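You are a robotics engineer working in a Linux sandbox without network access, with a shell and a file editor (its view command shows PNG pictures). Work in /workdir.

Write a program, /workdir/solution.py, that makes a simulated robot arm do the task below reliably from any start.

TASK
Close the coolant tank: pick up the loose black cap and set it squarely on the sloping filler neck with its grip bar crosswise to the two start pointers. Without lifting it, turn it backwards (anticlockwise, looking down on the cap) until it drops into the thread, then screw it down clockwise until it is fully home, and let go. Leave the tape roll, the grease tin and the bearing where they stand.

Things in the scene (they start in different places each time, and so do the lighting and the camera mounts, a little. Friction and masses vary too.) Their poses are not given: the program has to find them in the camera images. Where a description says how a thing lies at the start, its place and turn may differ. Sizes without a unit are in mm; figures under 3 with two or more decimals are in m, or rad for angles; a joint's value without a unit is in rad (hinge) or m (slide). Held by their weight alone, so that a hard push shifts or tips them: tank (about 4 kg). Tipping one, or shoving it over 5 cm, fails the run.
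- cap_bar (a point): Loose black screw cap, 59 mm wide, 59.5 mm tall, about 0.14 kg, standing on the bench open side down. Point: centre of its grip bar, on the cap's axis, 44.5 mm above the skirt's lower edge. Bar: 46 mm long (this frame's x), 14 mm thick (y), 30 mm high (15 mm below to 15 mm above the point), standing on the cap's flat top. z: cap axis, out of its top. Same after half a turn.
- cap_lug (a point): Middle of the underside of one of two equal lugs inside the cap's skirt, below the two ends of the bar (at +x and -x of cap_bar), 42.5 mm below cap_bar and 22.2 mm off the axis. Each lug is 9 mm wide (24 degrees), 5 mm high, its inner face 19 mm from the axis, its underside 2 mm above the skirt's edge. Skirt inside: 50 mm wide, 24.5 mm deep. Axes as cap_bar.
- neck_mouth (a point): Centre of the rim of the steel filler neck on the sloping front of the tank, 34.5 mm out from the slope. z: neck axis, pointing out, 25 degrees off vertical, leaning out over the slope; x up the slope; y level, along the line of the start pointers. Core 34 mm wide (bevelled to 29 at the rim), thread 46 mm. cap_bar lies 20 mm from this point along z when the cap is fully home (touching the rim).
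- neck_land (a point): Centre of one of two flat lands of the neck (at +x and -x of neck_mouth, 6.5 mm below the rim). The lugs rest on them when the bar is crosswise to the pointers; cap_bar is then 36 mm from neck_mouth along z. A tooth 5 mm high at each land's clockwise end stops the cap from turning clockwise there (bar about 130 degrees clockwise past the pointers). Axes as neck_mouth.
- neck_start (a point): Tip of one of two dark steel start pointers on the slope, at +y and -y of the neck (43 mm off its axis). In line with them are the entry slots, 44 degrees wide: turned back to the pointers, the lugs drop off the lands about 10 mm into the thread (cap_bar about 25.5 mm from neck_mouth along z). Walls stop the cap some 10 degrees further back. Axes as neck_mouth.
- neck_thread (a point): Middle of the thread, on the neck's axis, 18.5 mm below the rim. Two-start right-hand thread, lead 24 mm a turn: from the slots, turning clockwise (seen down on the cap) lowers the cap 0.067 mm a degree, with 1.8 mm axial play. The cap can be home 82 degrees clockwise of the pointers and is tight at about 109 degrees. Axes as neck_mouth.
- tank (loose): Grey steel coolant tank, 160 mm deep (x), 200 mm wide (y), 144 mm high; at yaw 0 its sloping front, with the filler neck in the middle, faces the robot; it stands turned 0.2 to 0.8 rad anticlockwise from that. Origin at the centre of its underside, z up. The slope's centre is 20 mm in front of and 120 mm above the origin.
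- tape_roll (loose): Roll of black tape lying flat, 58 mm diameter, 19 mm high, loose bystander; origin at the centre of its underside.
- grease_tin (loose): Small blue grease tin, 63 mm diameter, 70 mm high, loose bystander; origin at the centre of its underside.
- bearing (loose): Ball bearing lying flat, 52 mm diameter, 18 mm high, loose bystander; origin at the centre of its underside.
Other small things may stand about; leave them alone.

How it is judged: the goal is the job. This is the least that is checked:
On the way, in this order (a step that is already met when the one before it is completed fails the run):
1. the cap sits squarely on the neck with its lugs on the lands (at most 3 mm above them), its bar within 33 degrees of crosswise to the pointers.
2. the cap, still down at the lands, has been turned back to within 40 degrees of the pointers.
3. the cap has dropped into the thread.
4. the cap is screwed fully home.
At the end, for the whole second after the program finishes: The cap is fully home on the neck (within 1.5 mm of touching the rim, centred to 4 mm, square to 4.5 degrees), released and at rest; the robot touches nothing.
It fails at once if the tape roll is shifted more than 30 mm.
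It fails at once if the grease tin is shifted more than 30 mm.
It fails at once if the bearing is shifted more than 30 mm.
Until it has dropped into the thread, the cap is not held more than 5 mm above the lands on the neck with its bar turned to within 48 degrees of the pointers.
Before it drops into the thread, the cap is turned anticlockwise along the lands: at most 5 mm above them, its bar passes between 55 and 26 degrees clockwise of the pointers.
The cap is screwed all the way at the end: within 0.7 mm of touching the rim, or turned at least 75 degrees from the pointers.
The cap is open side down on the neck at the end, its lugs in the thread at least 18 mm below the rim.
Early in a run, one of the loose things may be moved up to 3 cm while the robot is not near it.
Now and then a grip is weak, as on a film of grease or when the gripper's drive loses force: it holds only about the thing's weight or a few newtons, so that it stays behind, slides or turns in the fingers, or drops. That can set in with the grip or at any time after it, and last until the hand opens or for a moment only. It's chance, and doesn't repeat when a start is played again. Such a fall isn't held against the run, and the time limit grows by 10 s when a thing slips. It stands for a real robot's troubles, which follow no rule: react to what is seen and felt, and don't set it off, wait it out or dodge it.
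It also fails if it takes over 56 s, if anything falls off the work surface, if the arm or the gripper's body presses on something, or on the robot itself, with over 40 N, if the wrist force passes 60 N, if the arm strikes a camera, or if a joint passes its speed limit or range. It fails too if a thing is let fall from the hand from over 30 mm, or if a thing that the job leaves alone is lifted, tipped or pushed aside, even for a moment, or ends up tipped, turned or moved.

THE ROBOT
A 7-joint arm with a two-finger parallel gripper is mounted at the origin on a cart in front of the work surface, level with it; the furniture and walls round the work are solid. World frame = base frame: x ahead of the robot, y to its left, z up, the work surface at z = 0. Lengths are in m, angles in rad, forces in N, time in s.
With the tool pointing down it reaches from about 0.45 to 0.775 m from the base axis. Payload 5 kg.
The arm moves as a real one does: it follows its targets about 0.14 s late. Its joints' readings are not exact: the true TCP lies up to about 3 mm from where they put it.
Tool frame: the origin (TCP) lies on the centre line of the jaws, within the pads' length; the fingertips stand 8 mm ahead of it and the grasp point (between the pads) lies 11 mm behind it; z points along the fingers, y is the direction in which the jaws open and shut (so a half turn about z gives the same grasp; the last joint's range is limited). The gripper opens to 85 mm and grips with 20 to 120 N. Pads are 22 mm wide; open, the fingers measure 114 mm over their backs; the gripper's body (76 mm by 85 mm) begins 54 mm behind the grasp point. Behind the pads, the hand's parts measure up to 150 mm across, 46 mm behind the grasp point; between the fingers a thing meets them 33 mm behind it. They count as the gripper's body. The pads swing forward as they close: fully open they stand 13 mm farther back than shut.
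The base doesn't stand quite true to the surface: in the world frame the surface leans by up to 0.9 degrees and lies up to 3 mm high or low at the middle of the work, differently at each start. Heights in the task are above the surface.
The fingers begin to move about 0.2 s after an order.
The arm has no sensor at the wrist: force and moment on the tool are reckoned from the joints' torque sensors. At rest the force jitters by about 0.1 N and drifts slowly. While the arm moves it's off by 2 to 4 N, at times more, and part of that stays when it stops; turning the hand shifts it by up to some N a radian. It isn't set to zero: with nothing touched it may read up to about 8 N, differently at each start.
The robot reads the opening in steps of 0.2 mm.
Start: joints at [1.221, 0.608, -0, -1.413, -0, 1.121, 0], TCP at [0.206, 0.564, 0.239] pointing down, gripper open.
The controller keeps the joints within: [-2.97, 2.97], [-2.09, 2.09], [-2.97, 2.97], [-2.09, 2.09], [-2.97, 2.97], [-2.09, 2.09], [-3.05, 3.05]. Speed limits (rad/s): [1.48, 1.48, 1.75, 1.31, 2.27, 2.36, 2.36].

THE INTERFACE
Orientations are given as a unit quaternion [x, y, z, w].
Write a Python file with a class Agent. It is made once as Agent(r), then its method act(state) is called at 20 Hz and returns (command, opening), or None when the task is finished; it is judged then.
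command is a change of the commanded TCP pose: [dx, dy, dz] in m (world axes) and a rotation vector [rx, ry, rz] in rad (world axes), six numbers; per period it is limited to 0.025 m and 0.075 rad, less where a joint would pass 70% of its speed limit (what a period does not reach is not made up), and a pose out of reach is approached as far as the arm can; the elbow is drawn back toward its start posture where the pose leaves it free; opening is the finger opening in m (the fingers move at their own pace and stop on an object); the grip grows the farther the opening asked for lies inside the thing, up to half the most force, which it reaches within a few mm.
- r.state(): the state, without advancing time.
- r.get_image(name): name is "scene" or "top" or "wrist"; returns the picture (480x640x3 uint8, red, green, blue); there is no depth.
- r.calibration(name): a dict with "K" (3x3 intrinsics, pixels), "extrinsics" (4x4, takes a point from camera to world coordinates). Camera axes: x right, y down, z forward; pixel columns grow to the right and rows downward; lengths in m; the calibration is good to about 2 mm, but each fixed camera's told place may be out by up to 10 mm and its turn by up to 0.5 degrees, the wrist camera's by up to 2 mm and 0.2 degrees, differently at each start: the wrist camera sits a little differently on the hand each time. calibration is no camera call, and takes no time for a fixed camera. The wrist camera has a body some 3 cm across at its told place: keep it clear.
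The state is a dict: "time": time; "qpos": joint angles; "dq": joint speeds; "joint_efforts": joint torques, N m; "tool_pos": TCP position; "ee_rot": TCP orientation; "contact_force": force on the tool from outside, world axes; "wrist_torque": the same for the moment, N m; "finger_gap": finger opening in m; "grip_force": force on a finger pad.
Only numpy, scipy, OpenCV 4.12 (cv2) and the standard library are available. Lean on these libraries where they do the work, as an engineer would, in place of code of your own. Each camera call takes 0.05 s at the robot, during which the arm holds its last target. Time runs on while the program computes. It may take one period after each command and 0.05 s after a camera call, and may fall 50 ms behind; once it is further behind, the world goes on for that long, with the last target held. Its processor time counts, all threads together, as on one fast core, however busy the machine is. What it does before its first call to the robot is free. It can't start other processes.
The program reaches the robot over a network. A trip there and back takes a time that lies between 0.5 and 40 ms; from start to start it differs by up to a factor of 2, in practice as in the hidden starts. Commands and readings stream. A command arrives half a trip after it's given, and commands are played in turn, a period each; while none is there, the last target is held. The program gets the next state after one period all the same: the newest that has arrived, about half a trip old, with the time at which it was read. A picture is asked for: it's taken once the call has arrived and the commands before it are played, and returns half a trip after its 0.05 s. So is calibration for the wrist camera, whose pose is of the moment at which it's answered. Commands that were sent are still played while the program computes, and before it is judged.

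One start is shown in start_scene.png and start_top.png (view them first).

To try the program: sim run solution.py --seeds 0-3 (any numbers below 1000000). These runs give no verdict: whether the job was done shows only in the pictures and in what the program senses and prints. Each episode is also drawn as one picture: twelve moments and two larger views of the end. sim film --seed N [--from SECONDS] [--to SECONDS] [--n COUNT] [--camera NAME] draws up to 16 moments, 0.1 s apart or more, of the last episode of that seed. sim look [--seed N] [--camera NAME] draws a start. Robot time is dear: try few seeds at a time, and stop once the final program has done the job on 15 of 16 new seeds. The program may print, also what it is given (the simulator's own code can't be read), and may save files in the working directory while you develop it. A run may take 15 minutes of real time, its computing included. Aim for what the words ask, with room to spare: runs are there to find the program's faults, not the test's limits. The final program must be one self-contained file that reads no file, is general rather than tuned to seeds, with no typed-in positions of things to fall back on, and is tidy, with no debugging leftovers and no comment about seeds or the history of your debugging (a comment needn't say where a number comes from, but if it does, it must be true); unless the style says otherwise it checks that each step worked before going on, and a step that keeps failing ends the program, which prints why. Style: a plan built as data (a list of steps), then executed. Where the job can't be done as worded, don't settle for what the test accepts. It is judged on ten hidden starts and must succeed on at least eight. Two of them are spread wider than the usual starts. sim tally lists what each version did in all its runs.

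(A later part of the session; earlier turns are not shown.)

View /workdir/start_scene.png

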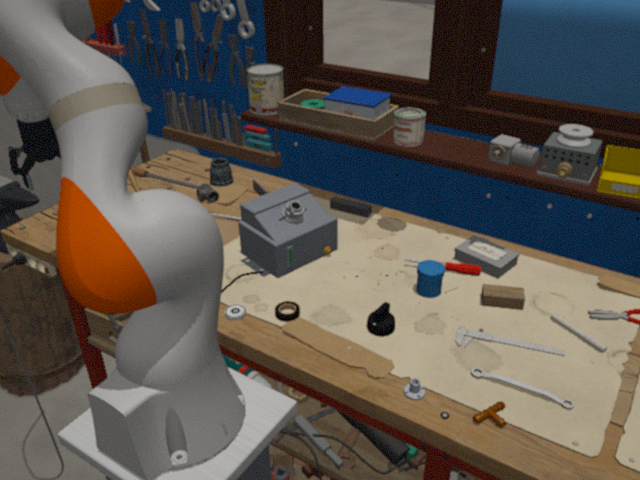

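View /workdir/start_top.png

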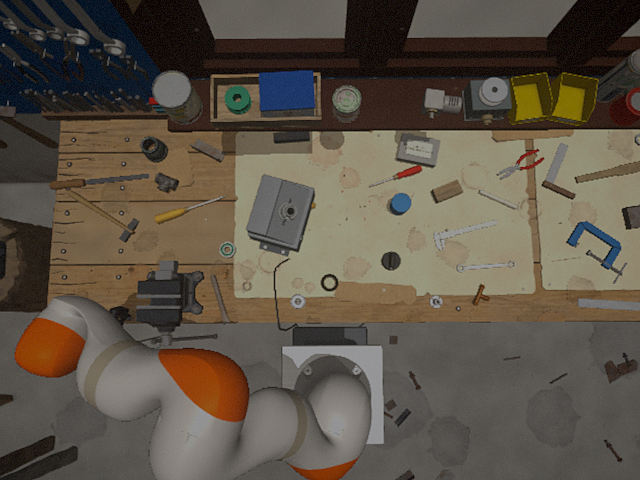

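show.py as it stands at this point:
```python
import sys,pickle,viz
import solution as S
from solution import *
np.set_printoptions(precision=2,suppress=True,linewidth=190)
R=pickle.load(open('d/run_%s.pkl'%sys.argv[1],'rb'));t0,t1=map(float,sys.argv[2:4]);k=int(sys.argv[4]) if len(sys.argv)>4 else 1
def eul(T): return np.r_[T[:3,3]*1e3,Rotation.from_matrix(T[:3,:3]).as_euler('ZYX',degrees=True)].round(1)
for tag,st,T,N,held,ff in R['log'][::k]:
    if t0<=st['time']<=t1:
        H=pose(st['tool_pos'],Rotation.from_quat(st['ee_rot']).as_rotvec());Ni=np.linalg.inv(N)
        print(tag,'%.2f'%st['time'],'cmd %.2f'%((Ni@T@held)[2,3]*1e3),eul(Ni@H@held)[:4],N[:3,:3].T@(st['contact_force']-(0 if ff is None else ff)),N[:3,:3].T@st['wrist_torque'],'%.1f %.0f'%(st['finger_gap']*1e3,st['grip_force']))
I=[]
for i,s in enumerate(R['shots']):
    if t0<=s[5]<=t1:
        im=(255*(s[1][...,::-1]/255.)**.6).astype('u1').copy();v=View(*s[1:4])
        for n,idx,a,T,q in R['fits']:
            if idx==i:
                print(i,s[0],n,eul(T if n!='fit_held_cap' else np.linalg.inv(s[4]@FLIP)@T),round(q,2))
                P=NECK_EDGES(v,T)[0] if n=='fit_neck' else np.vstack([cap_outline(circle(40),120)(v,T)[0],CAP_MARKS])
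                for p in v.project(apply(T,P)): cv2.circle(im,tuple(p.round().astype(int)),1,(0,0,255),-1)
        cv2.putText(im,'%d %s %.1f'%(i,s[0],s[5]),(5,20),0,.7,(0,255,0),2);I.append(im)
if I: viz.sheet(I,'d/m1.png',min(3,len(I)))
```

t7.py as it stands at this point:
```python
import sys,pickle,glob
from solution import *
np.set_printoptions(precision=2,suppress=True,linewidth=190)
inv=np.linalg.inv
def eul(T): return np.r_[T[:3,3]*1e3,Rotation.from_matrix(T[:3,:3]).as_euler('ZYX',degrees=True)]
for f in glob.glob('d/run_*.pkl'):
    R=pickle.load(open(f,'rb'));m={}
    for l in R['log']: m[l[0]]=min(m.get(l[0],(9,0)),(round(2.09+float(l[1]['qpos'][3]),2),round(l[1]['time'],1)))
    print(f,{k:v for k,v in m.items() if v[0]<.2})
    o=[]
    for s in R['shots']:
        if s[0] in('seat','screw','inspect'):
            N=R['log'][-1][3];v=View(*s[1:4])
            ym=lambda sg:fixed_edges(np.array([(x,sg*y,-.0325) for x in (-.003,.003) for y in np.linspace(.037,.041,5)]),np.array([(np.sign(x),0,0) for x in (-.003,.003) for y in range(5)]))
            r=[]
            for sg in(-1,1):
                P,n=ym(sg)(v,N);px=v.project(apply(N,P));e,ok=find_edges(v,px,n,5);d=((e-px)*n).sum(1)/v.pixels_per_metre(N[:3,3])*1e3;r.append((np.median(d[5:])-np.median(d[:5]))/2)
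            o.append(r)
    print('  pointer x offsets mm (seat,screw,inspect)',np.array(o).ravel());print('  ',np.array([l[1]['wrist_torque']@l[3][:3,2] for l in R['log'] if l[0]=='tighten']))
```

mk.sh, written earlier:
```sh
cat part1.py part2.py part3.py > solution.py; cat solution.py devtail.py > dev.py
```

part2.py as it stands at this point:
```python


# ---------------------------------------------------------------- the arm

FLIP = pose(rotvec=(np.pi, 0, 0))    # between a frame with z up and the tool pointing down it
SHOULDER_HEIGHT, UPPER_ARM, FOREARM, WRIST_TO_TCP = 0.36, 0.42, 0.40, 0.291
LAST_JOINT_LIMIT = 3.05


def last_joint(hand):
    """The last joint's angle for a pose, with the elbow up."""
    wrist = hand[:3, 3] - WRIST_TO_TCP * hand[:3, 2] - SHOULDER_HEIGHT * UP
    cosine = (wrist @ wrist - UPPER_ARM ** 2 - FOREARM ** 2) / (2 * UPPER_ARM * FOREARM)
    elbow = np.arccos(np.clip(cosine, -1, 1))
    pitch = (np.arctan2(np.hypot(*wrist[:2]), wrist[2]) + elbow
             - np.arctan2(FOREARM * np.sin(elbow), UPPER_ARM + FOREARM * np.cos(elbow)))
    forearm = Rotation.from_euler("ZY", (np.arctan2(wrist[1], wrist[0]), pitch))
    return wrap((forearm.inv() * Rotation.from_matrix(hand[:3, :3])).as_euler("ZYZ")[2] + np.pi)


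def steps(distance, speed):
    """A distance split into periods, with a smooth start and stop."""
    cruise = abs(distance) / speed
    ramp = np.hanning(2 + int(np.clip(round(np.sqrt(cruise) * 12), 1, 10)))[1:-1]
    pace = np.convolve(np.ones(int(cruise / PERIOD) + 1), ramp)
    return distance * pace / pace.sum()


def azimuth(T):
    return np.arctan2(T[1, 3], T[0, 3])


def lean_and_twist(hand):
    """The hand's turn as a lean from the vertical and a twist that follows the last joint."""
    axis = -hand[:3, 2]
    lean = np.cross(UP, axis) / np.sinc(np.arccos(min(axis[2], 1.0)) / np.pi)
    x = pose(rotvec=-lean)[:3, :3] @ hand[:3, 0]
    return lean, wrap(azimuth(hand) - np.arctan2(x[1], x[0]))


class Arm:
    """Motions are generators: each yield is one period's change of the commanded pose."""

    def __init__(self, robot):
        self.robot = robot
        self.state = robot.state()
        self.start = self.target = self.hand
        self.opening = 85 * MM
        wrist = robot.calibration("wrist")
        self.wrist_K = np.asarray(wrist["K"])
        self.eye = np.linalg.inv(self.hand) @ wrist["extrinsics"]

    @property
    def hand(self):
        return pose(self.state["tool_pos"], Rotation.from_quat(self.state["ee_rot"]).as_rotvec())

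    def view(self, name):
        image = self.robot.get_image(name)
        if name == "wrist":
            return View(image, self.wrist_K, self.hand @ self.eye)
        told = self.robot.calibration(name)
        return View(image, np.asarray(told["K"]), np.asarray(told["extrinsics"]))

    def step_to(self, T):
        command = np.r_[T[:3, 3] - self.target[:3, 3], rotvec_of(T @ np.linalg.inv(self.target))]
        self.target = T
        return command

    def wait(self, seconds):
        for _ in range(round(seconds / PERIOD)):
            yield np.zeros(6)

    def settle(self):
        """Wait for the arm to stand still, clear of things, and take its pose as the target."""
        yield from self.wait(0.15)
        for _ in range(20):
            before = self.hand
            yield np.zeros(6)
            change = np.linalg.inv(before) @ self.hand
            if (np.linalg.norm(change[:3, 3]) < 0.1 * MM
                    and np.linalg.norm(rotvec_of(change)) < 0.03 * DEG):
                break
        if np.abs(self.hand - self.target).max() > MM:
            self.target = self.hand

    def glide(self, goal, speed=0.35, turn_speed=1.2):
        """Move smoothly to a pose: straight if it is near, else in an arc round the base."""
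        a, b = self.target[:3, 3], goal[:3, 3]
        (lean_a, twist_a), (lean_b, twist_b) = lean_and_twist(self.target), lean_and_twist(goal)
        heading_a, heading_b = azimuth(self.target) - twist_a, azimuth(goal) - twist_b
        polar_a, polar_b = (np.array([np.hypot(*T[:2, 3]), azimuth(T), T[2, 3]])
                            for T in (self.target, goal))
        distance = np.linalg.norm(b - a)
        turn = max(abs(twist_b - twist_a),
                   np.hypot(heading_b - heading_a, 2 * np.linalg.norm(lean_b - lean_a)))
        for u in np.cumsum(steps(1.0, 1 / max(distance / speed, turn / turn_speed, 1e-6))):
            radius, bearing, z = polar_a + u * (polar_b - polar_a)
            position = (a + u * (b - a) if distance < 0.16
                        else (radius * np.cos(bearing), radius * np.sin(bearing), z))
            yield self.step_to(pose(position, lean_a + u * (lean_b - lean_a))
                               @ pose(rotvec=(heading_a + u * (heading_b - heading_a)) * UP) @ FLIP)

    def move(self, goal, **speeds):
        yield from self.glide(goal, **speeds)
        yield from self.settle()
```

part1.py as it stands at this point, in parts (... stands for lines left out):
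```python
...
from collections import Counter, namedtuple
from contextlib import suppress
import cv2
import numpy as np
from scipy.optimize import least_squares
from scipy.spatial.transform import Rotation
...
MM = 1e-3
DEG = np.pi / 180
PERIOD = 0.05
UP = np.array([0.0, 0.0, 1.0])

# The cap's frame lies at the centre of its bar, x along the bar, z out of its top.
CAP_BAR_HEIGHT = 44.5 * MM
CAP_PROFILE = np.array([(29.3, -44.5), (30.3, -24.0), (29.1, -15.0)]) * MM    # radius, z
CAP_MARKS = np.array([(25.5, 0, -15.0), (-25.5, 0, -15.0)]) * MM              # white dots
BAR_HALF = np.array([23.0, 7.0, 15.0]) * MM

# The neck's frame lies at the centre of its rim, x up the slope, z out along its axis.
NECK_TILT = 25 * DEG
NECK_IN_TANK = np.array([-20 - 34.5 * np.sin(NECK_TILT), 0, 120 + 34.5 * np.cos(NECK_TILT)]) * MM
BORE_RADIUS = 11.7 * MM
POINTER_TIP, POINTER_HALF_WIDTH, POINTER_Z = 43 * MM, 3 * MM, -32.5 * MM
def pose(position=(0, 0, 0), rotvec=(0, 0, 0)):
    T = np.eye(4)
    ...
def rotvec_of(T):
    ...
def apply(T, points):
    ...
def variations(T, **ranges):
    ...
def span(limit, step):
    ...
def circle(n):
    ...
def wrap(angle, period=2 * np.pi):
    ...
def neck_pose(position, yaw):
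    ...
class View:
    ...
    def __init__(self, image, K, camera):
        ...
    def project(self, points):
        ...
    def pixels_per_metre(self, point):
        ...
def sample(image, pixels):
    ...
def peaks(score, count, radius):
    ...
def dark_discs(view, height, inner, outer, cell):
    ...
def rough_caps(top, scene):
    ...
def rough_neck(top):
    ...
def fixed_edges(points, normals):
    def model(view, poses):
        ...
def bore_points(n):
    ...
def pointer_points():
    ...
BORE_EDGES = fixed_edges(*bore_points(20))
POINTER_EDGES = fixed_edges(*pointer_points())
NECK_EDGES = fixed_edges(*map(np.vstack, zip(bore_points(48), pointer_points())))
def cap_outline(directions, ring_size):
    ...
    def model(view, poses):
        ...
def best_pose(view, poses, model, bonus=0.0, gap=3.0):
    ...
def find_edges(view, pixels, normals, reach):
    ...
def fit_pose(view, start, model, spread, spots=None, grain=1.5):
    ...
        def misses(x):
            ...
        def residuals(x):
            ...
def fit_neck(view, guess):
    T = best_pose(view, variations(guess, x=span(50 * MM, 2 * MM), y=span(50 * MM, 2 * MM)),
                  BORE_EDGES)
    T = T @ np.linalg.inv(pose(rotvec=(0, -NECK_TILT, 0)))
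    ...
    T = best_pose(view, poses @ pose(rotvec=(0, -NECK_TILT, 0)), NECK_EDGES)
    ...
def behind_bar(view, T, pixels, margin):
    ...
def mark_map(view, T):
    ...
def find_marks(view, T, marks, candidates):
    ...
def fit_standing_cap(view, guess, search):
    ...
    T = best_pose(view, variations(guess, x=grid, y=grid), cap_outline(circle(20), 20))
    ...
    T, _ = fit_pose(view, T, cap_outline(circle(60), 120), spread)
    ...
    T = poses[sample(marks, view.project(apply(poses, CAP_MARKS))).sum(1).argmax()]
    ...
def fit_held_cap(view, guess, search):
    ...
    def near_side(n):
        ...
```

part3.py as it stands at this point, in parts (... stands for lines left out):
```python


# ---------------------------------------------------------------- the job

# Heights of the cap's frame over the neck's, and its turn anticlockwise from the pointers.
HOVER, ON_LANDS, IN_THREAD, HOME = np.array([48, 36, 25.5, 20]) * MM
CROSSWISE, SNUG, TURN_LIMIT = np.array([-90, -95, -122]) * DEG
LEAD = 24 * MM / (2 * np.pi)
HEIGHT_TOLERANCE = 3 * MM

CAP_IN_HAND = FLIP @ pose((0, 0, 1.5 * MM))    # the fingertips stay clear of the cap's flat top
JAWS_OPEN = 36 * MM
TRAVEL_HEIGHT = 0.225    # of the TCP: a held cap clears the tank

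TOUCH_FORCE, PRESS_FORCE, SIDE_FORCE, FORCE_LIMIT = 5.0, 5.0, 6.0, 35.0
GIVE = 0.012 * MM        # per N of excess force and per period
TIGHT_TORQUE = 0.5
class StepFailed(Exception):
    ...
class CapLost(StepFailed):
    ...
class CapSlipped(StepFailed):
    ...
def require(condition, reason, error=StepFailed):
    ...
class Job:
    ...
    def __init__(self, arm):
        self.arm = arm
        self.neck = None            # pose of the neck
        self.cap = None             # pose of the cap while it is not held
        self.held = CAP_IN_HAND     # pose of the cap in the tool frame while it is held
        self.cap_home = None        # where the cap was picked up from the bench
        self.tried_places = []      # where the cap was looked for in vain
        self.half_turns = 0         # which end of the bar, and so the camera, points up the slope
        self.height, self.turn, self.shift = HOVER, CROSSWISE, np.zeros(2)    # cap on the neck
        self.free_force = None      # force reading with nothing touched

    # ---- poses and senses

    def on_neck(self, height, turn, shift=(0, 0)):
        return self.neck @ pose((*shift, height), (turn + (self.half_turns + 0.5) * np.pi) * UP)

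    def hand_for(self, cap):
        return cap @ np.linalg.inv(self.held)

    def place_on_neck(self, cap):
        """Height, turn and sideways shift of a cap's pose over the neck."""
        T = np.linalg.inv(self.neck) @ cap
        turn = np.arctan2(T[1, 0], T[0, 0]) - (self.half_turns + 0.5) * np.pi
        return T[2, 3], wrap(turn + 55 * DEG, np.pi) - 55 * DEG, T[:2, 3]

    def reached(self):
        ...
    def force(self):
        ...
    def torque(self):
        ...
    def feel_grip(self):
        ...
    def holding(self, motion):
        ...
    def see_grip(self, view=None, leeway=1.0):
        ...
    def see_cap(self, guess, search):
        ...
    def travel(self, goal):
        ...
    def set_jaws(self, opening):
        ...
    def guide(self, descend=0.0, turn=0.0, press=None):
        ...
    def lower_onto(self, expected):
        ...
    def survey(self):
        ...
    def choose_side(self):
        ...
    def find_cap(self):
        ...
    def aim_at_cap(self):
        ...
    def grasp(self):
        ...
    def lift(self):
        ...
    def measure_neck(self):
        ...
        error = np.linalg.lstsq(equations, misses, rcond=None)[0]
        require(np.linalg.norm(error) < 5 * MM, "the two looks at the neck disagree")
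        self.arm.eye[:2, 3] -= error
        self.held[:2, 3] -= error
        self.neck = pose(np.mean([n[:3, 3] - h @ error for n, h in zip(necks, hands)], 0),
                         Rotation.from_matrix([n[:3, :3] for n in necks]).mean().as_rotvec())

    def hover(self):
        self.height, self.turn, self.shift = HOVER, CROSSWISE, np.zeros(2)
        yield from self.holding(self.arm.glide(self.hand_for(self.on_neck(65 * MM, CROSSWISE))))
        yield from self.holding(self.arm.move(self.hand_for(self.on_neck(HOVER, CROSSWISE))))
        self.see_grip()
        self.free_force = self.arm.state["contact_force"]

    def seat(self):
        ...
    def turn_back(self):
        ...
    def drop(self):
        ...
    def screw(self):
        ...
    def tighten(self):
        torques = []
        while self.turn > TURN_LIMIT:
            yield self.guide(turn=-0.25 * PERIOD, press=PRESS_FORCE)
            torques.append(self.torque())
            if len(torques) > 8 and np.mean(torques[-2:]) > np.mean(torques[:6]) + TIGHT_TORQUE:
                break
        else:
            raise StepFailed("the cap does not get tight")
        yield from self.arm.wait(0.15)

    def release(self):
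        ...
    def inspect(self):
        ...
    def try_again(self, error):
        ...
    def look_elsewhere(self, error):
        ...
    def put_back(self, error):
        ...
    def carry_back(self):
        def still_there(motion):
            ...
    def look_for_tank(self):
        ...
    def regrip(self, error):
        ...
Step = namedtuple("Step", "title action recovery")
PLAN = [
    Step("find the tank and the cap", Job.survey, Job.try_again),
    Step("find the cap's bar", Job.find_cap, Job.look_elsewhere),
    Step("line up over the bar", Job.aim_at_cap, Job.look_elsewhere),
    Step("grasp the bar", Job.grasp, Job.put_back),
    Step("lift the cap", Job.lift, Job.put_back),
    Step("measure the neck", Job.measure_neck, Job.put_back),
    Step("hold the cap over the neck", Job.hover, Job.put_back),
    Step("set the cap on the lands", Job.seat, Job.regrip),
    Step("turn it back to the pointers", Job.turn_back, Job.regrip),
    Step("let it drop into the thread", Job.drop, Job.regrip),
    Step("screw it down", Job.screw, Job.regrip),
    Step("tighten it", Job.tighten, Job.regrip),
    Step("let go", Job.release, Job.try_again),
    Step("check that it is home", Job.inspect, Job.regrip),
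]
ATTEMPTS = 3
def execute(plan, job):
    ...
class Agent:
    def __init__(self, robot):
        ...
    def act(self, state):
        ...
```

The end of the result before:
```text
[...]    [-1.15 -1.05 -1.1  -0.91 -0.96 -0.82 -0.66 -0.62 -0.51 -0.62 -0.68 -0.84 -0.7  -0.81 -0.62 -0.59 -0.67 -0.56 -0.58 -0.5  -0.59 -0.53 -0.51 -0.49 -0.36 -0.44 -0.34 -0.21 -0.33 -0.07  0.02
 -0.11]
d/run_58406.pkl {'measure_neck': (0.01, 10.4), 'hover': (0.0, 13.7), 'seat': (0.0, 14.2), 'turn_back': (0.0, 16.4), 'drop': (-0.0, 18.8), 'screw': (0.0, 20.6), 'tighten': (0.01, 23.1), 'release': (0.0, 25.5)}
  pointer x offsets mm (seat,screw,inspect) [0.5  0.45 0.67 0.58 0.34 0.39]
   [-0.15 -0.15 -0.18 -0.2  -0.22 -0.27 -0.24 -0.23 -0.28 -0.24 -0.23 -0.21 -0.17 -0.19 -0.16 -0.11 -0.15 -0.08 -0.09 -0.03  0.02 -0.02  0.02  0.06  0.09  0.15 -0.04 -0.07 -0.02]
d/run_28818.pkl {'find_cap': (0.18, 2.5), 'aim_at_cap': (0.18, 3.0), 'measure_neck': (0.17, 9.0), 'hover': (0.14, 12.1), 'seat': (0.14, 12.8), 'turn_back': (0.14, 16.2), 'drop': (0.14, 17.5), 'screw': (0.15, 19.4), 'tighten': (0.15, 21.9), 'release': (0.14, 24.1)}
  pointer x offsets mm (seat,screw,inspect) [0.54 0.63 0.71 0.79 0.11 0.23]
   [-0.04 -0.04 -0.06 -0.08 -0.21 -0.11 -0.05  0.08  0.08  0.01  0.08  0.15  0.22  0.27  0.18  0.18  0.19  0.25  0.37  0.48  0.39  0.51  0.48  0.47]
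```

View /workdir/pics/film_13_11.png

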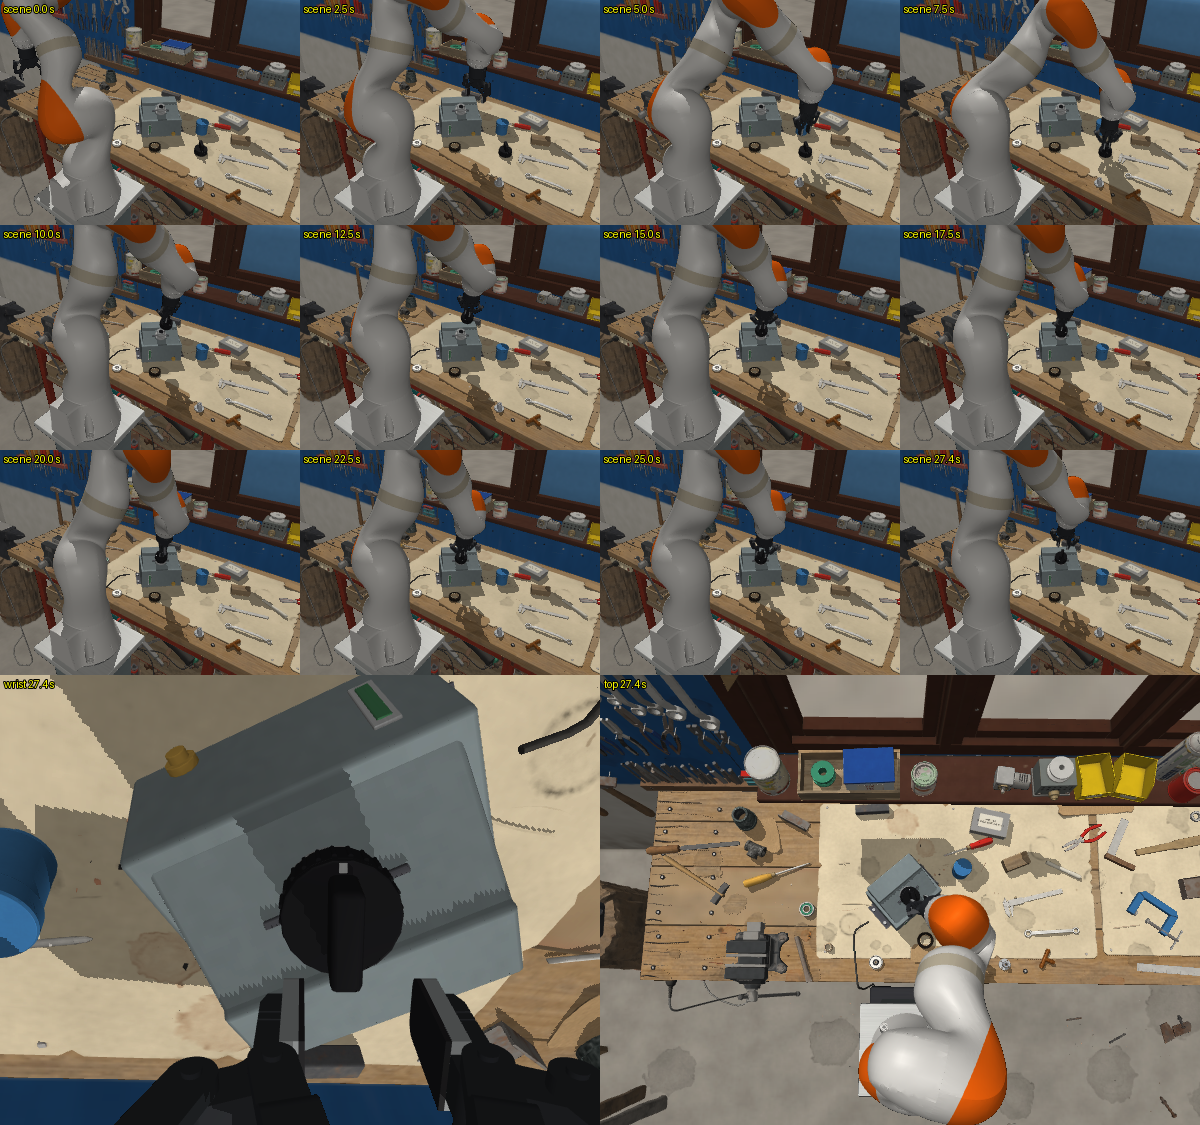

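```bash
cd /workdir; cat > ed.py <<'E'
def sub(f,*pairs):
    s=open(f).read()
    for a,b in pairs:
        if isinstance(a,tuple):
            i=s.index(a[0]);j=s.index(a[1],i);s=s[:i]+b+s[j:]
        else:
            assert a in s,a; s=s.replace(a,b)
    open(f,'w').write(s)
E
python3 - <<'E'
from ed import sub
sub('part2.py',
("0.40, 0.291\nLAST_JOINT_LIMIT = 3.05\n","""0.40, 0.2914
LAST_JOINT_LIMIT = 3.05
NEAREST_WRIST = 0.413    # from the shoulder: the elbow is then just short of its limit


def wrist_of(hand):
    \"\"\"The wrist's centre as seen from the shoulder.\"\"\"
    return hand[:3, 3] - WRIST_TO_TCP * hand[:3, 2] - SHOULDER_HEIGHT * UP


def within_reach(hand):
    wrist = wrist_of(hand)
    return pose(wrist * max(NEAREST_WRIST / np.linalg.norm(wrist) - 1, 0)) @ hand
"""),
("    wrist = hand[:3, 3] - WRIST_TO_TCP * hand[:3, 2] - SHOULDER_HEIGHT * UP\n    cos","    wrist = wrist_of(hand)\n    cos"),
("if np.abs(self.hand - self.target).max() > MM:","if np.abs(self.hand - self.target).max() > 0.4 * MM:"),
(("            yield self.step_to(pose(position","    def move"),"""            hand = (pose(position, lean_a + u * (lean_b - lean_a))
                    @ pose(rotvec=(heading_a + u * (heading_b - heading_a)) * UP) @ FLIP)
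            yield self.step_to(within_reach(hand))

"""))
sub('part1.py',("BAR_HALF =","CAP_LUGS = np.array([0, 0, -42.5]) * MM                                       # their midpoint\nBAR_HALF ="))
sub('part3.py',
(("    def on_neck","    def hand_for"),'''    def on_neck(self, height, turn, shift=(0, 0)):
        lugs = self.neck @ pose(np.r_[shift, height] + CAP_LUGS, self.lean)
        return lugs @ pose(-CAP_LUGS, (turn + (self.half_turns + 0.5) * np.pi) * UP)

'''),
("        T = np.linalg.inv(self.neck) @ cap\n","        T = pose(-CAP_LUGS) @ np.linalg.inv(self.neck) @ cap @ pose(CAP_LUGS)\n"),
("        self.height, self.turn, self.shift = HOVER, CROSSWISE, np.zeros(2)    #","        self.lean = np.zeros(3)     # of the cap from the neck's axis, to keep it within reach\n        self.height, self.turn, self.shift = HOVER, CROSSWISE, np.zeros(2)    #"),
("    def hover(self):\n",'''    def choose_lean(self):
        """On a tank too near the base, use the cap's play to keep the elbow off its limit."""
        self.lean = np.zeros(3)
        wrist = wrist_of(self.hand_for(self.on_neck(HOVER, CROSSWISE)))
        lack = max(NEAREST_WRIST + 2 * MM - np.linalg.norm(wrist), 0)
        axis = np.cross(UP, self.neck[:3, :3].T @ wrist / np.linalg.norm(wrist))
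        self.lean = axis * lack / (axis @ axis) / (WRIST_TO_TCP - CAP_LUGS[2])
        require(np.linalg.norm(self.lean) < MOST_LEAN, "the neck is too near the base to reach")

    def hover(self):
        self.choose_lean()
'''),
("HEIGHT_TOLERANCE = 3 * MM","HEIGHT_TOLERANCE = 3 * MM\nMOST_LEAN = 6 * DEG"),
("CROSSWISE, SNUG, TURN_LIMIT = np.array([-90, -95, -122]) * DEG","CROSSWISE, SNUG, TIGHT, TURN_LIMIT = np.array([-90, -95, -109, -127]) * DEG"),
(("        \"\"\"Turn on until","        yield from self.arm.wait(0.15)\n        self.feel_grip()"),'''        """Turn on until the torque rises above the loose cap's; more is asked of an early rise."""
        torques, rise = [], 0.0
        while rise < TIGHT_TORQUE * (1 if self.turn < TIGHT else 2):
            require(self.turn > TURN_LIMIT, "the cap does not get tight")
            yield self.guide(turn=-0.25 * PERIOD, press=PRESS_FORCE)
            torques.append(self.neck[:3, 2] @ self.arm.state["wrist_torque"])
            rise = np.mean(torques[-3:]) - np.median(torques[:8])
'''))
E
cat >> devtail.py <<'E'

# ---- injected faults (development only)
FAULT=None
_a3=Agent.act
def _a4(s,st):
    c=_a3(s,st)
    if c is None or FAULT is None: return c
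    tag,delay,n,op=FAULT
    if REC['tag']==tag and 't0' not in REC: REC['t0']=st['time']
    if 't0' in REC and st['time']>=REC['t0']+delay and REC.setdefault('n',0)<n:
        REC['n']+=1; return c[0],op
    return c
Agent.act=_a4
E
sh mk.sh; rm d/run_*; sim run dev.py --seeds 7;  sim run dev.py --seeds 18; sed 's/^NEAREST_WRIST = 0.413/NEAREST_WRIST = 0.430/' dev.py > dev2.py; sim run dev2.py --seeds 11
```

```text
seed 7: ran (31.12 s, 0.05 s of it while the program computed)
  peaks (forces smoothed over 0.04 s; joint_speed as a share of its limit): {'wrist_N': 11.46, 'joint_speed': 0.45}
  printed:
    6.9 s: failed to lift the cap: the grip is weak
      measure_neck t=15.8 h=85.0 turn=-125 [ 46.34 -31.46] held [-0.  -0.   0.8 -0.3  0.5  0. ] neck [602.7 152.5 155.2  47.6 -25.    0.2] 1 
      seat t=19.9 h=36.0 turn=-90 [ 0.16 -0.08] held [ 0.  -0.1  0.9 -0.3  0.7  0.1] neck [602.9 152.8 154.4  47.6 -25.    0.2] 1 [-1.87  0.53  4.18]
      drop t=24.2 h=25.7 turn=0 [ 0.09 -0.03] held [-0.1 -0.1  1.  -0.2  0.6  0.1] neck [602.9 152.8 154.4  47.6 -25.    0.2] 1 [-1.14 -2.85  3.3 ]
      screw t=26.7 h=20.1 turn=-95 [ 0.08 -0.1 ] held [-0.1 -0.1  0.8 -0.3  0.6  0.1] neck [602.9 152.8 154.4  47.6 -25.    0.2] 1 [ 0.39 -1.3   3.46]
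      tighten t=28.2 h=20.0 turn=-113 [0.04 0.04] held [-0.1 -0.1  0.8 -0.3  0.6  0.1] neck [602.9 152.8 154.4  47.6 -25.    0.2] 1 [0.78 1.66 3.74]
    cap +0.9 mm from home, 0.6 mm off the axis, 113 degrees past the pointers
    the tank is closed
    d/run_69303.pkl minq [1.75 1.38 2.46 0.12 2.42 0.97 0.39] fits [1.0, 0.99, 0.39, 0.93, 1.0, 0.93, 0.93, 0.99, 0.93, 0.98, 0.93, 0.93, 0.93, 0.93, 1.0]
seed 7 drawn, picture: /workdir/pics/film_14_7.png
1 run
seed 18: ran (29.49 s)
  peaks (forces smoothed over 0.04 s; joint_speed as a share of its limit): {'wrist_N': 15.02, 'joint_speed': 0.43}
  printed:
      measure_neck t=11.8 h=82.2 turn=-124 [-28.36  20.89] held [-0.4 -0.1 -2.6 -0.3  3.3 -0.1] neck [551.2 211.6 155.2  42.8 -25.2  -0.2] 0 
    15.9 s: failed to set the cap on the lands: the cap slid 4 mm and swung 4 degrees in the hand
      seat t=17.8 h=36.0 turn=-90 [-2.55 -0.24] held [-2.9 -0.1  1.6 -0.  -0.2 -0.1] neck [551.5 211.9 154.4  42.8 -25.2  -0.2] 0 [-0.31  1.11  5.08]
    19.8 s: failed to turn it back to the pointers: the grip is weak
      screw t=25.0 h=20.7 turn=-94 [-0.31 -1.5 ] held [-2.1  0.5  1.6 -1.  -0.6  0. ] neck [551.5 211.9 154.4  42.8 -25.2  -0.2] 0 [ 5.6  -0.12  4.42]
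      tighten t=26.6 h=20.6 turn=-114 [-0.11 -1.23] held [-2.1  0.5  1.6 -1.  -0.6  0. ] neck [551.5 211.9 154.4  42.8 -25.2  -0.2] 0 [3.99 2.53 3.09]
    cap +1.3 mm from home, 1.9 mm off the axis, 112 degrees past the pointers
    the tank is closed
    d/run_24099.pkl minq [1.75 1.26 2.45 0.   2.48 0.97 1.12] fits [1.0, 0.97, 0.93, 0.93, 0.98, 0.94, 0.99, 0.93, 0.94, 0.94, 0.93, 0.95, 0.92, 0.71, 0.96, 0.96, 0.95, 0.96, 0.9]
seed 18 drawn, picture: /workdir/pics/film_15_18.png
1 run
seed 11: ran (27.48 s, 0.05 s of it while the program computed)
  peaks (forces smoothed over 0.04 s; joint_speed as a share of its limit): {'wrist_N': 8.08, 'joint_speed': 0.47}
  printed:
      measure_neck t=12.5 h=85.2 turn=-125 [ 44.09 -29.39] held [ 1.7  0.3  1.2 -0.5 -0.  -0. ] neck [495.   -7.9 147.1  41.1 -24.6  -0.1] 1 
      seat t=15.9 h=36.0 turn=-90 [0.07 0.02] held [ 1.6  0.2  1.1 -0.3 -0.   0. ] neck [494.8  -8.1 147.8  41.1 -24.6  -0.1] 1 [ 0.62 -0.04  7.36]
      drop t=20.1 h=25.8 turn=0 [0.01 0.01] held [ 1.4  0.2  1.  -0.1 -0.2  0. ] neck [494.8  -8.1 147.8  41.1 -24.6  -0.1] 1 [-2.78  0.44  4.99]
      screw t=22.6 h=19.7 turn=-95 [ 0.47 -0.79] held [ 1.5  0.4  1.  -0.3  0.3  0. ] neck [494.8  -8.1 147.8  41.1 -24.6  -0.1] 1 [ 1.29 -3.11  7.83]
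      tighten t=24.6 h=19.0 turn=-120 [0.2  0.04] held [ 1.5  0.4  1.  -0.3  0.3  0. ] neck [494.8  -8.1 147.8  41.1 -24.6  -0.1] 1 [-1.56  2.01 -0.93]
    cap -1.4 mm from home, 1.3 mm off the axis, 118 degrees past the pointers
    the tank is closed
    d/run_58406.pkl minq [1.75 1.27 2.46 0.05 2.34 0.97 0.66] fits [1.0, 0.99, 0.94, 0.94, 0.94, 0.95, 1.0, 0.94, 0.94, 0.93, 0.93, 0.99]
seed 11 drawn, picture: /workdir/pics/film_16_11.png
1 run
```

```bash
cd /workdir; python3 show.py 24099 8 30 4 | cut -c1-130 | awk 'NR>30'; python3 t7.py | grep -A1 24099
```

View /workdir/d/m1.png

```text
seat 14.29 cmd 39.90 [ 0.  -0.  41.1 -0. ] [ 1.39 -1.41 -0.03] [0.2  0.87 0.3 ] 12.5 65
seat 14.49 cmd 38.10 [ 0.  -0.  39.3 -0. ] [ 0.97 -1.48 -0.68] [0.11 0.81 0.35] 12.5 65
seat 14.69 cmd 37.20 [-0.  -0.  37.8 -0. ] [ 1.01 -0.92 -1.24] [0.05 0.74 0.28] 12.5 65
seat 14.89 cmd 36.60 [-0. -0. 37. -0.] [ 0.43 -0.52 -1.11] [0.07 0.76 0.34] 12.5 65
seat 15.09 cmd 36.00 [ 0.  -0.  36.4 -0. ] [ 0.39 -0.08  0.19] [0.24 0.89 0.27] 12.5 65
seat 15.29 cmd 35.40 [ 0.  -0.  35.8 -0. ] [ 0.55 -0.2  -0.35] [0.18 0.85 0.29] 12.5 65
seat 15.49 cmd 34.80 [-0.  -0.  35.2 -0. ] [-0.03  0.03 -0.29] [0.18 0.85 0.32] 12.5 65
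seat 15.69 cmd 34.20 [-0.  -0.  34.6 -0. ] [-1.    0.59  7.48] [0.39 1.13 0.2 ] 12.5 66
seat 15.89 cmd 34.64 [-0.  -0.  34.7 -0. ] [-0.57  0.99  6.56] [0.45 1.13 0.16] 12.5 66
Rreseat 16.21 cmd 34.84 [ 0.1  0.  34.9 -0.1] [0.45 0.94 4.81] [0.46 1.04 0.1 ] 12.5 65
Rreseat 16.41 cmd 34.84 [ 0.2  0.  34.9 -0.1] [1.38 0.54 1.65] [0.31 0.82 0.14] 21.0 0
Rreseat 16.61 cmd 35.66 [-0.  -0.1 38.   0.4] [ 0.6  -0.9   1.53] [0.25 0.79 0.31] 21.0 0
Rreseat 16.81 cmd 34.84 [ 0.2  0.1 35.3  0. ] [ 2.54 -0.7   0.32] [0.16 0.61 0.18] 21.0 0
Rreseat 17.01 cmd 34.84 [ 0.1  0.  34.9 -0.1] [ 2.09 -1.06  0.64] [0.16 0.61 0.22] 21.0 0
Rreseat 17.21 cmd 34.87 [ 0.1 -0.1 34.9 -0.1] [0.57 0.08 0.12] [0.21 0.66 0.12] 21.0 0
Rreseat 17.41 cmd 34.87 [ 0.1 -0.1 35.  -0.1] [-0.23  0.71  6.33] [0.27 0.78 0.07] 12.9 59
seat 17.67 cmd 35.04 [-2.6 -0.2 35.  -0.4] [-0.51  1.53  8.91] [0.55 0.88 0.1 ] 12.9 59
turn_back 17.93 cmd 35.97 [-2.7 -0.2 36.  -0.1] [-1.04  1.13  5.16] [0.36 0.93 0.1 ] 12.9 59
turn_back 18.12 cmd 35.97 [-2.3 -0.4 36.   1.1] [-1.36 -0.9   5.09] [0.18 0.73 0.39] 12.9 59
turn_back 18.32 cmd 35.94 [-2.2 -0.3 36.   7.5] [-1.02 -0.12  4.43] [0.09 0.66 0.27] 12.9 59
turn_back 18.52 cmd 35.93 [-2.2 -0.3 36.  17.3] [-1.2  -0.96  3.14] [-0.08  0.48  0.41] 12.9 59
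turn_back 18.73 cmd 35.90 [-2.1 -0.3 36.  27.6] [-2.57 -0.48  3.65] [0.03 0.67 0.45] 12.9 59
turn_back 18.93 cmd 35.84 [-2.  -0.3 35.9 37.9] [-1.09  0.51  3.58] [-0.01  0.58  0.17] 12.9 59
turn_back 19.12 cmd 35.81 [-1.9 -0.3 35.9 48.2] [-2.46 -0.27  5.8 ] [-0.01  0.89  0.31] 12.9 59
turn_back 19.32 cmd 35.84 [-1.9 -0.3 35.9 58.5] [-3.3  -1.4   4.31] [-0.09  0.95  0.42] 12.9 59
turn_back 19.52 cmd 35.74 [-1.9 -0.3 35.8 68.8] [-3.85 -0.81  1.95] [-0.08  0.76  0.2 ] 12.9 59
turn_back 19.73 cmd 35.60 [-1.8 -0.2 35.7 79. ] [-4.41 -1.3  -2.36] [0.01 0.6  0.1 ] 12.9 58
Rregrip 19.99 cmd 36.06 [-2.  -0.2 35.9 86.3] [-2.19 -1.96 -2.1 ] [-0.07  0.69  0.3 ] 13.7 16
Rregrip 20.19 cmd 36.06 [-2.  -0.2 36.  83.9] [-2.31 -3.1  -0.43] [-0.15  0.68  0.48] 18.3 0
Rregrip 20.39 cmd 35.73 [-1.6  2.5 35.5 84.3] [-2.64 -2.87 -0.63] [-0.08  0.71  0.46] 21.0 0
Rregrip 20.59 cmd 36.00 [-0.4  0.5 35.9 83.8] [-2.41 -1.48 -0.32] [-0.09  0.73  0.23] 21.0 0
Rregrip 20.79 cmd 35.97 [-0.1 -0.  36.  83.7] [-0.1  -0.05 -0.05] [-0.05  0.7   0.06] 21.0 0
Rregrip 20.99 cmd 35.97 [-0.1 -0.  36.  83.7] [-0.86  0.05  0.24] [-0.03  0.75  0.06] 16.2 0
Rregrip 21.31 cmd 25.45 [-1.  -2.2 25.5 82. ] [ 0.7  -0.01  4.42] [0.12 0.52 0.22] 12.4 60
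Rregrip 21.51 cmd 25.45 [-0.9 -2.3 25.5 82. ] [ 0.52 -0.78 -0.45] [-0.08  0.58  0.17] 17.0 0
Rregrip 21.71 cmd 34.96 [ 0.1 -0.1 36.  83.7] [ 0.52 -0.67 -0.03] [-0.08  0.64  0.16] 21.0 0
Rregrip 21.91 cmd 26.56 [ 0.2 -0.2 32.  83. ] [-0.95 -0.15 -0.51] [-0.04  0.57 -0.04] 21.0 0
Rregrip 22.11 cmd 25.45 [ 0.  -0.  26.2 82.1] [-0.69 -1.73 -0.07] [-0.14  0.71  0.25] 21.0 0
Rregrip 22.31 cmd 25.45 [ 0.1 -0.1 25.5 82. ] [-0.14 -0.1   0.21] [-0.09  0.64  0.21] 21.0 0
Rregrip 22.51 cmd 25.45 [ 0.  -0.1 25.5 82. ] [-1.61  0.52  0.71] [-0.    0.79  0.18] 16.2 0
screw 22.77 cmd 25.56 [-0.9 -2.1 25.6 80.4] [-1.82  0.16  4.83] [-0.01  0.88  0.14] 12.9 60
screw 22.98 cmd 25.30 [-0.8 -1.8 25.6 79.2] [-1.3   0.61  5.95] [-0.15  0.96  0.11] 12.9 60
screw 23.18 cmd 24.66 [-0.7 -1.7 25.2 72.9] [-0.29  1.31  3.38] [0.   0.67 0.15] 12.9 60
screw 23.38 cmd 23.94 [-0.7 -1.6 24.5 63.4] [-0.33  2.13  5.4 ] [0.01 0.62 0.09] 12.9 60
screw 23.57 cmd 23.41 [-0.7 -1.6 23.9 53.4] [0.61 1.81 4.94] [-0.01  0.72  0.3 ] 12.9 60
screw 23.77 cmd 22.72 [-0.7 -1.5 23.2 43.3] [1.39 2.19 6.53] [0.03 1.   0.29] 12.9 60
screw 23.98 cmd 22.12 [-0.6 -1.5 22.6 33.3] [1.92 0.72 4.14] [0.   0.71 0.56] 12.9 60
screw 24.18 cmd 21.42 [-0.6 -1.4 22.  23.2] [2.28 3.01 5.19] [0.07 0.76 0.2 ] 12.9 60
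screw 24.38 cmd 20.80 [-0.5 -1.4 21.3 13.1] [1.39 3.64 5.15] [0.08 0.79 0.2 ] 12.9 60
screw 24.57 cmd 20.24 [-0.5 -1.3 20.7  3.3] [1.64 2.51 5.19] [0.03 0.66 0.36] 12.9 60
screw 24.77 cmd 20.44 [-0.2 -1.4 20.6 -3.3] [ 3.83  1.05 14.65] [0.27 0.53 0.48] 12.9 61
screw 24.98 cmd 20.56 [-0.3 -1.3 20.7 -4.9] [ 5.6  -0.12  4.42] [-0.04  0.5   0.15] 12.9 60
tighten 25.23 cmd 20.54 [-0.4 -1.4 20.7 -5.6] [5.95 3.04 5.38] [ 0.23  0.57 -0.17] 12.9 60
tighten 25.43 cmd 20.53 [-0.3 -1.3 20.7 -8.3] [4.49 3.77 3.91] [0.08 0.35 0.07] 12.9 60
tighten 25.63 cmd 20.51 [ -0.3  -1.3  20.6 -11.2] [4.92 3.77 5.71] [0.33 0.34 0.14] 12.9 60
tighten 25.83 cmd 20.51 [ -0.2  -1.2  20.6 -14. ] [7.62 3.04 4.27] [ 0.32  0.21 -0.1 ] 12.9 60
tighten 26.03 cmd 20.44 [ -0.2  -1.2  20.6 -16.9] [6.45 2.9  3.91] [0.11 0.14 0.17] 12.9 60
tighten 26.23 cmd 20.45 [ -0.1  -1.1  20.6 -19.7] [6.58 4.5  5.9 ] [0.26 0.23 0.11] 12.9 60
tighten 26.43 cmd 20.43 [ -0.1  -1.2  20.6 -22.6] [5.64 1.02 2.15] [-0.24  0.23  0.5 ] 12.9 59
release 26.63 cmd 20.43 [ -0.1  -1.2  20.6 -24.4] [3.58 1.96 2.67] [-0.43  0.34  0.77] 12.9 60
release 26.83 cmd 20.43 [ -0.2  -1.1  20.5 -24.6] [2.76 3.47 0.28] [0.12 0.5  0.2 ] 17.6 0
release 27.03 cmd 20.43 [ -0.4  -1.   20.5 -24.6] [3.22 4.17 0.26] [0.16 0.51 0.08] 36.1 0
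release 27.23 cmd 27.13 [ -0.4  -1.   21.5 -24.6] [ 2.43  4.5  -1.54] [0.01 0.48 0.21] 36.1 0
release 27.43 cmd 52.93 [ -0.3  -1.   35.4 -24.6] [ 5.26  1.69 -1.27] [ 0.    0.47 -0.16] 36.1 0
release 27.63 cmd 78.72 [  0.2  -1.2  62.  -24.6] [4.48 1.78 0.22] [0.08 0.48 0.  ] 36.1 0
release 27.83 cmd 85.43 [  0.4  -1.3  81.4 -24.6] [4.37 2.46 2.51] [ 0.37  0.56 -0.03] 36.1 0
release 28.03 cmd 85.43 [  0.3  -1.3  85.2 -24.6] [5.49 2.99 0.32] [ 0.11  0.49 -0.25] 36.1 0
5 measure_neck fit_held_cap [-1.3  0.5 -1.8 -0.9  3.8 -0.1] 0.93
5 measure_neck fit_neck [550.7 210.5 154.4  42.8 -24.9  -0.1] 0.98
6 measure_neck fit_held_cap [-1.8  0.3 -2.6 -0.3  3.3 -0.1] 0.94
6 measure_neck fit_neck [549.9 211.9 155.   42.8 -25.5  -0.3] 0.99
7 hover fit_held_cap [-0.3 -0.  -2.6 -0.6  3.6 -0.2] 0.93
8 seat fit_held_cap [-0.2  0.  -2.4 -0.5  3.6 -0.2] 0.94
9 Rreseat fit_held_cap [-0.2  0.1 -2.4 -0.6  3.7 -0.3] 0.94
10 Rreseat fit_held_cap [-2.6 -0.1  1.6 -0.3  0.1 -0. ] 0.93
11 seat fit_held_cap [-2.9 -0.1  1.6 -0.  -0.2 -0.1] 0.95
12 Rregrip fit_held_cap [-2.8  0.   2.1 -0.6  0.5 -0.1] 0.92
13 Rregrip fit_held_cap [3.5 1.5 5.1 0.4 1.9 0.1] 0.71
13 Rregrip fit_held_cap [-2.4  0.8 -9.5 -1.7 -0.7  0.1] 0.96
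14 Rregrip fit_held_cap [-2.2  0.8 -9.1 -1.7 -0.6  0.2] 0.96
15 Rregrip fit_held_cap [-2.1  0.6  1.6 -1.5 -0.6  0. ] 0.95
16 screw fit_held_cap [-2.1  0.5  1.6 -1.  -0.6  0. ] 0.96
17 inspect fit_standing_cap [546.  204.5 173.7  18.3 -23.2   9.8] 0.9
d/run_24099.pkl {'measure_neck': (0.0, 10.9), 'hover': (0.0, 11.9), 'seat': (0.12, 13.5), 'Rreseat': (0.13, 16.1), 'turn_back': (0.17, 19.2), 'Rregrip': (0.17, 19.9), 'screw': (0.18, 22.7), 'release': (0.17, 27.8)}
  pointer x offsets mm (seat,screw,inspect) [-0.23 -0.18 -0.54 -0.14 -0.42 -0.13 -0.34 -0.23]
```

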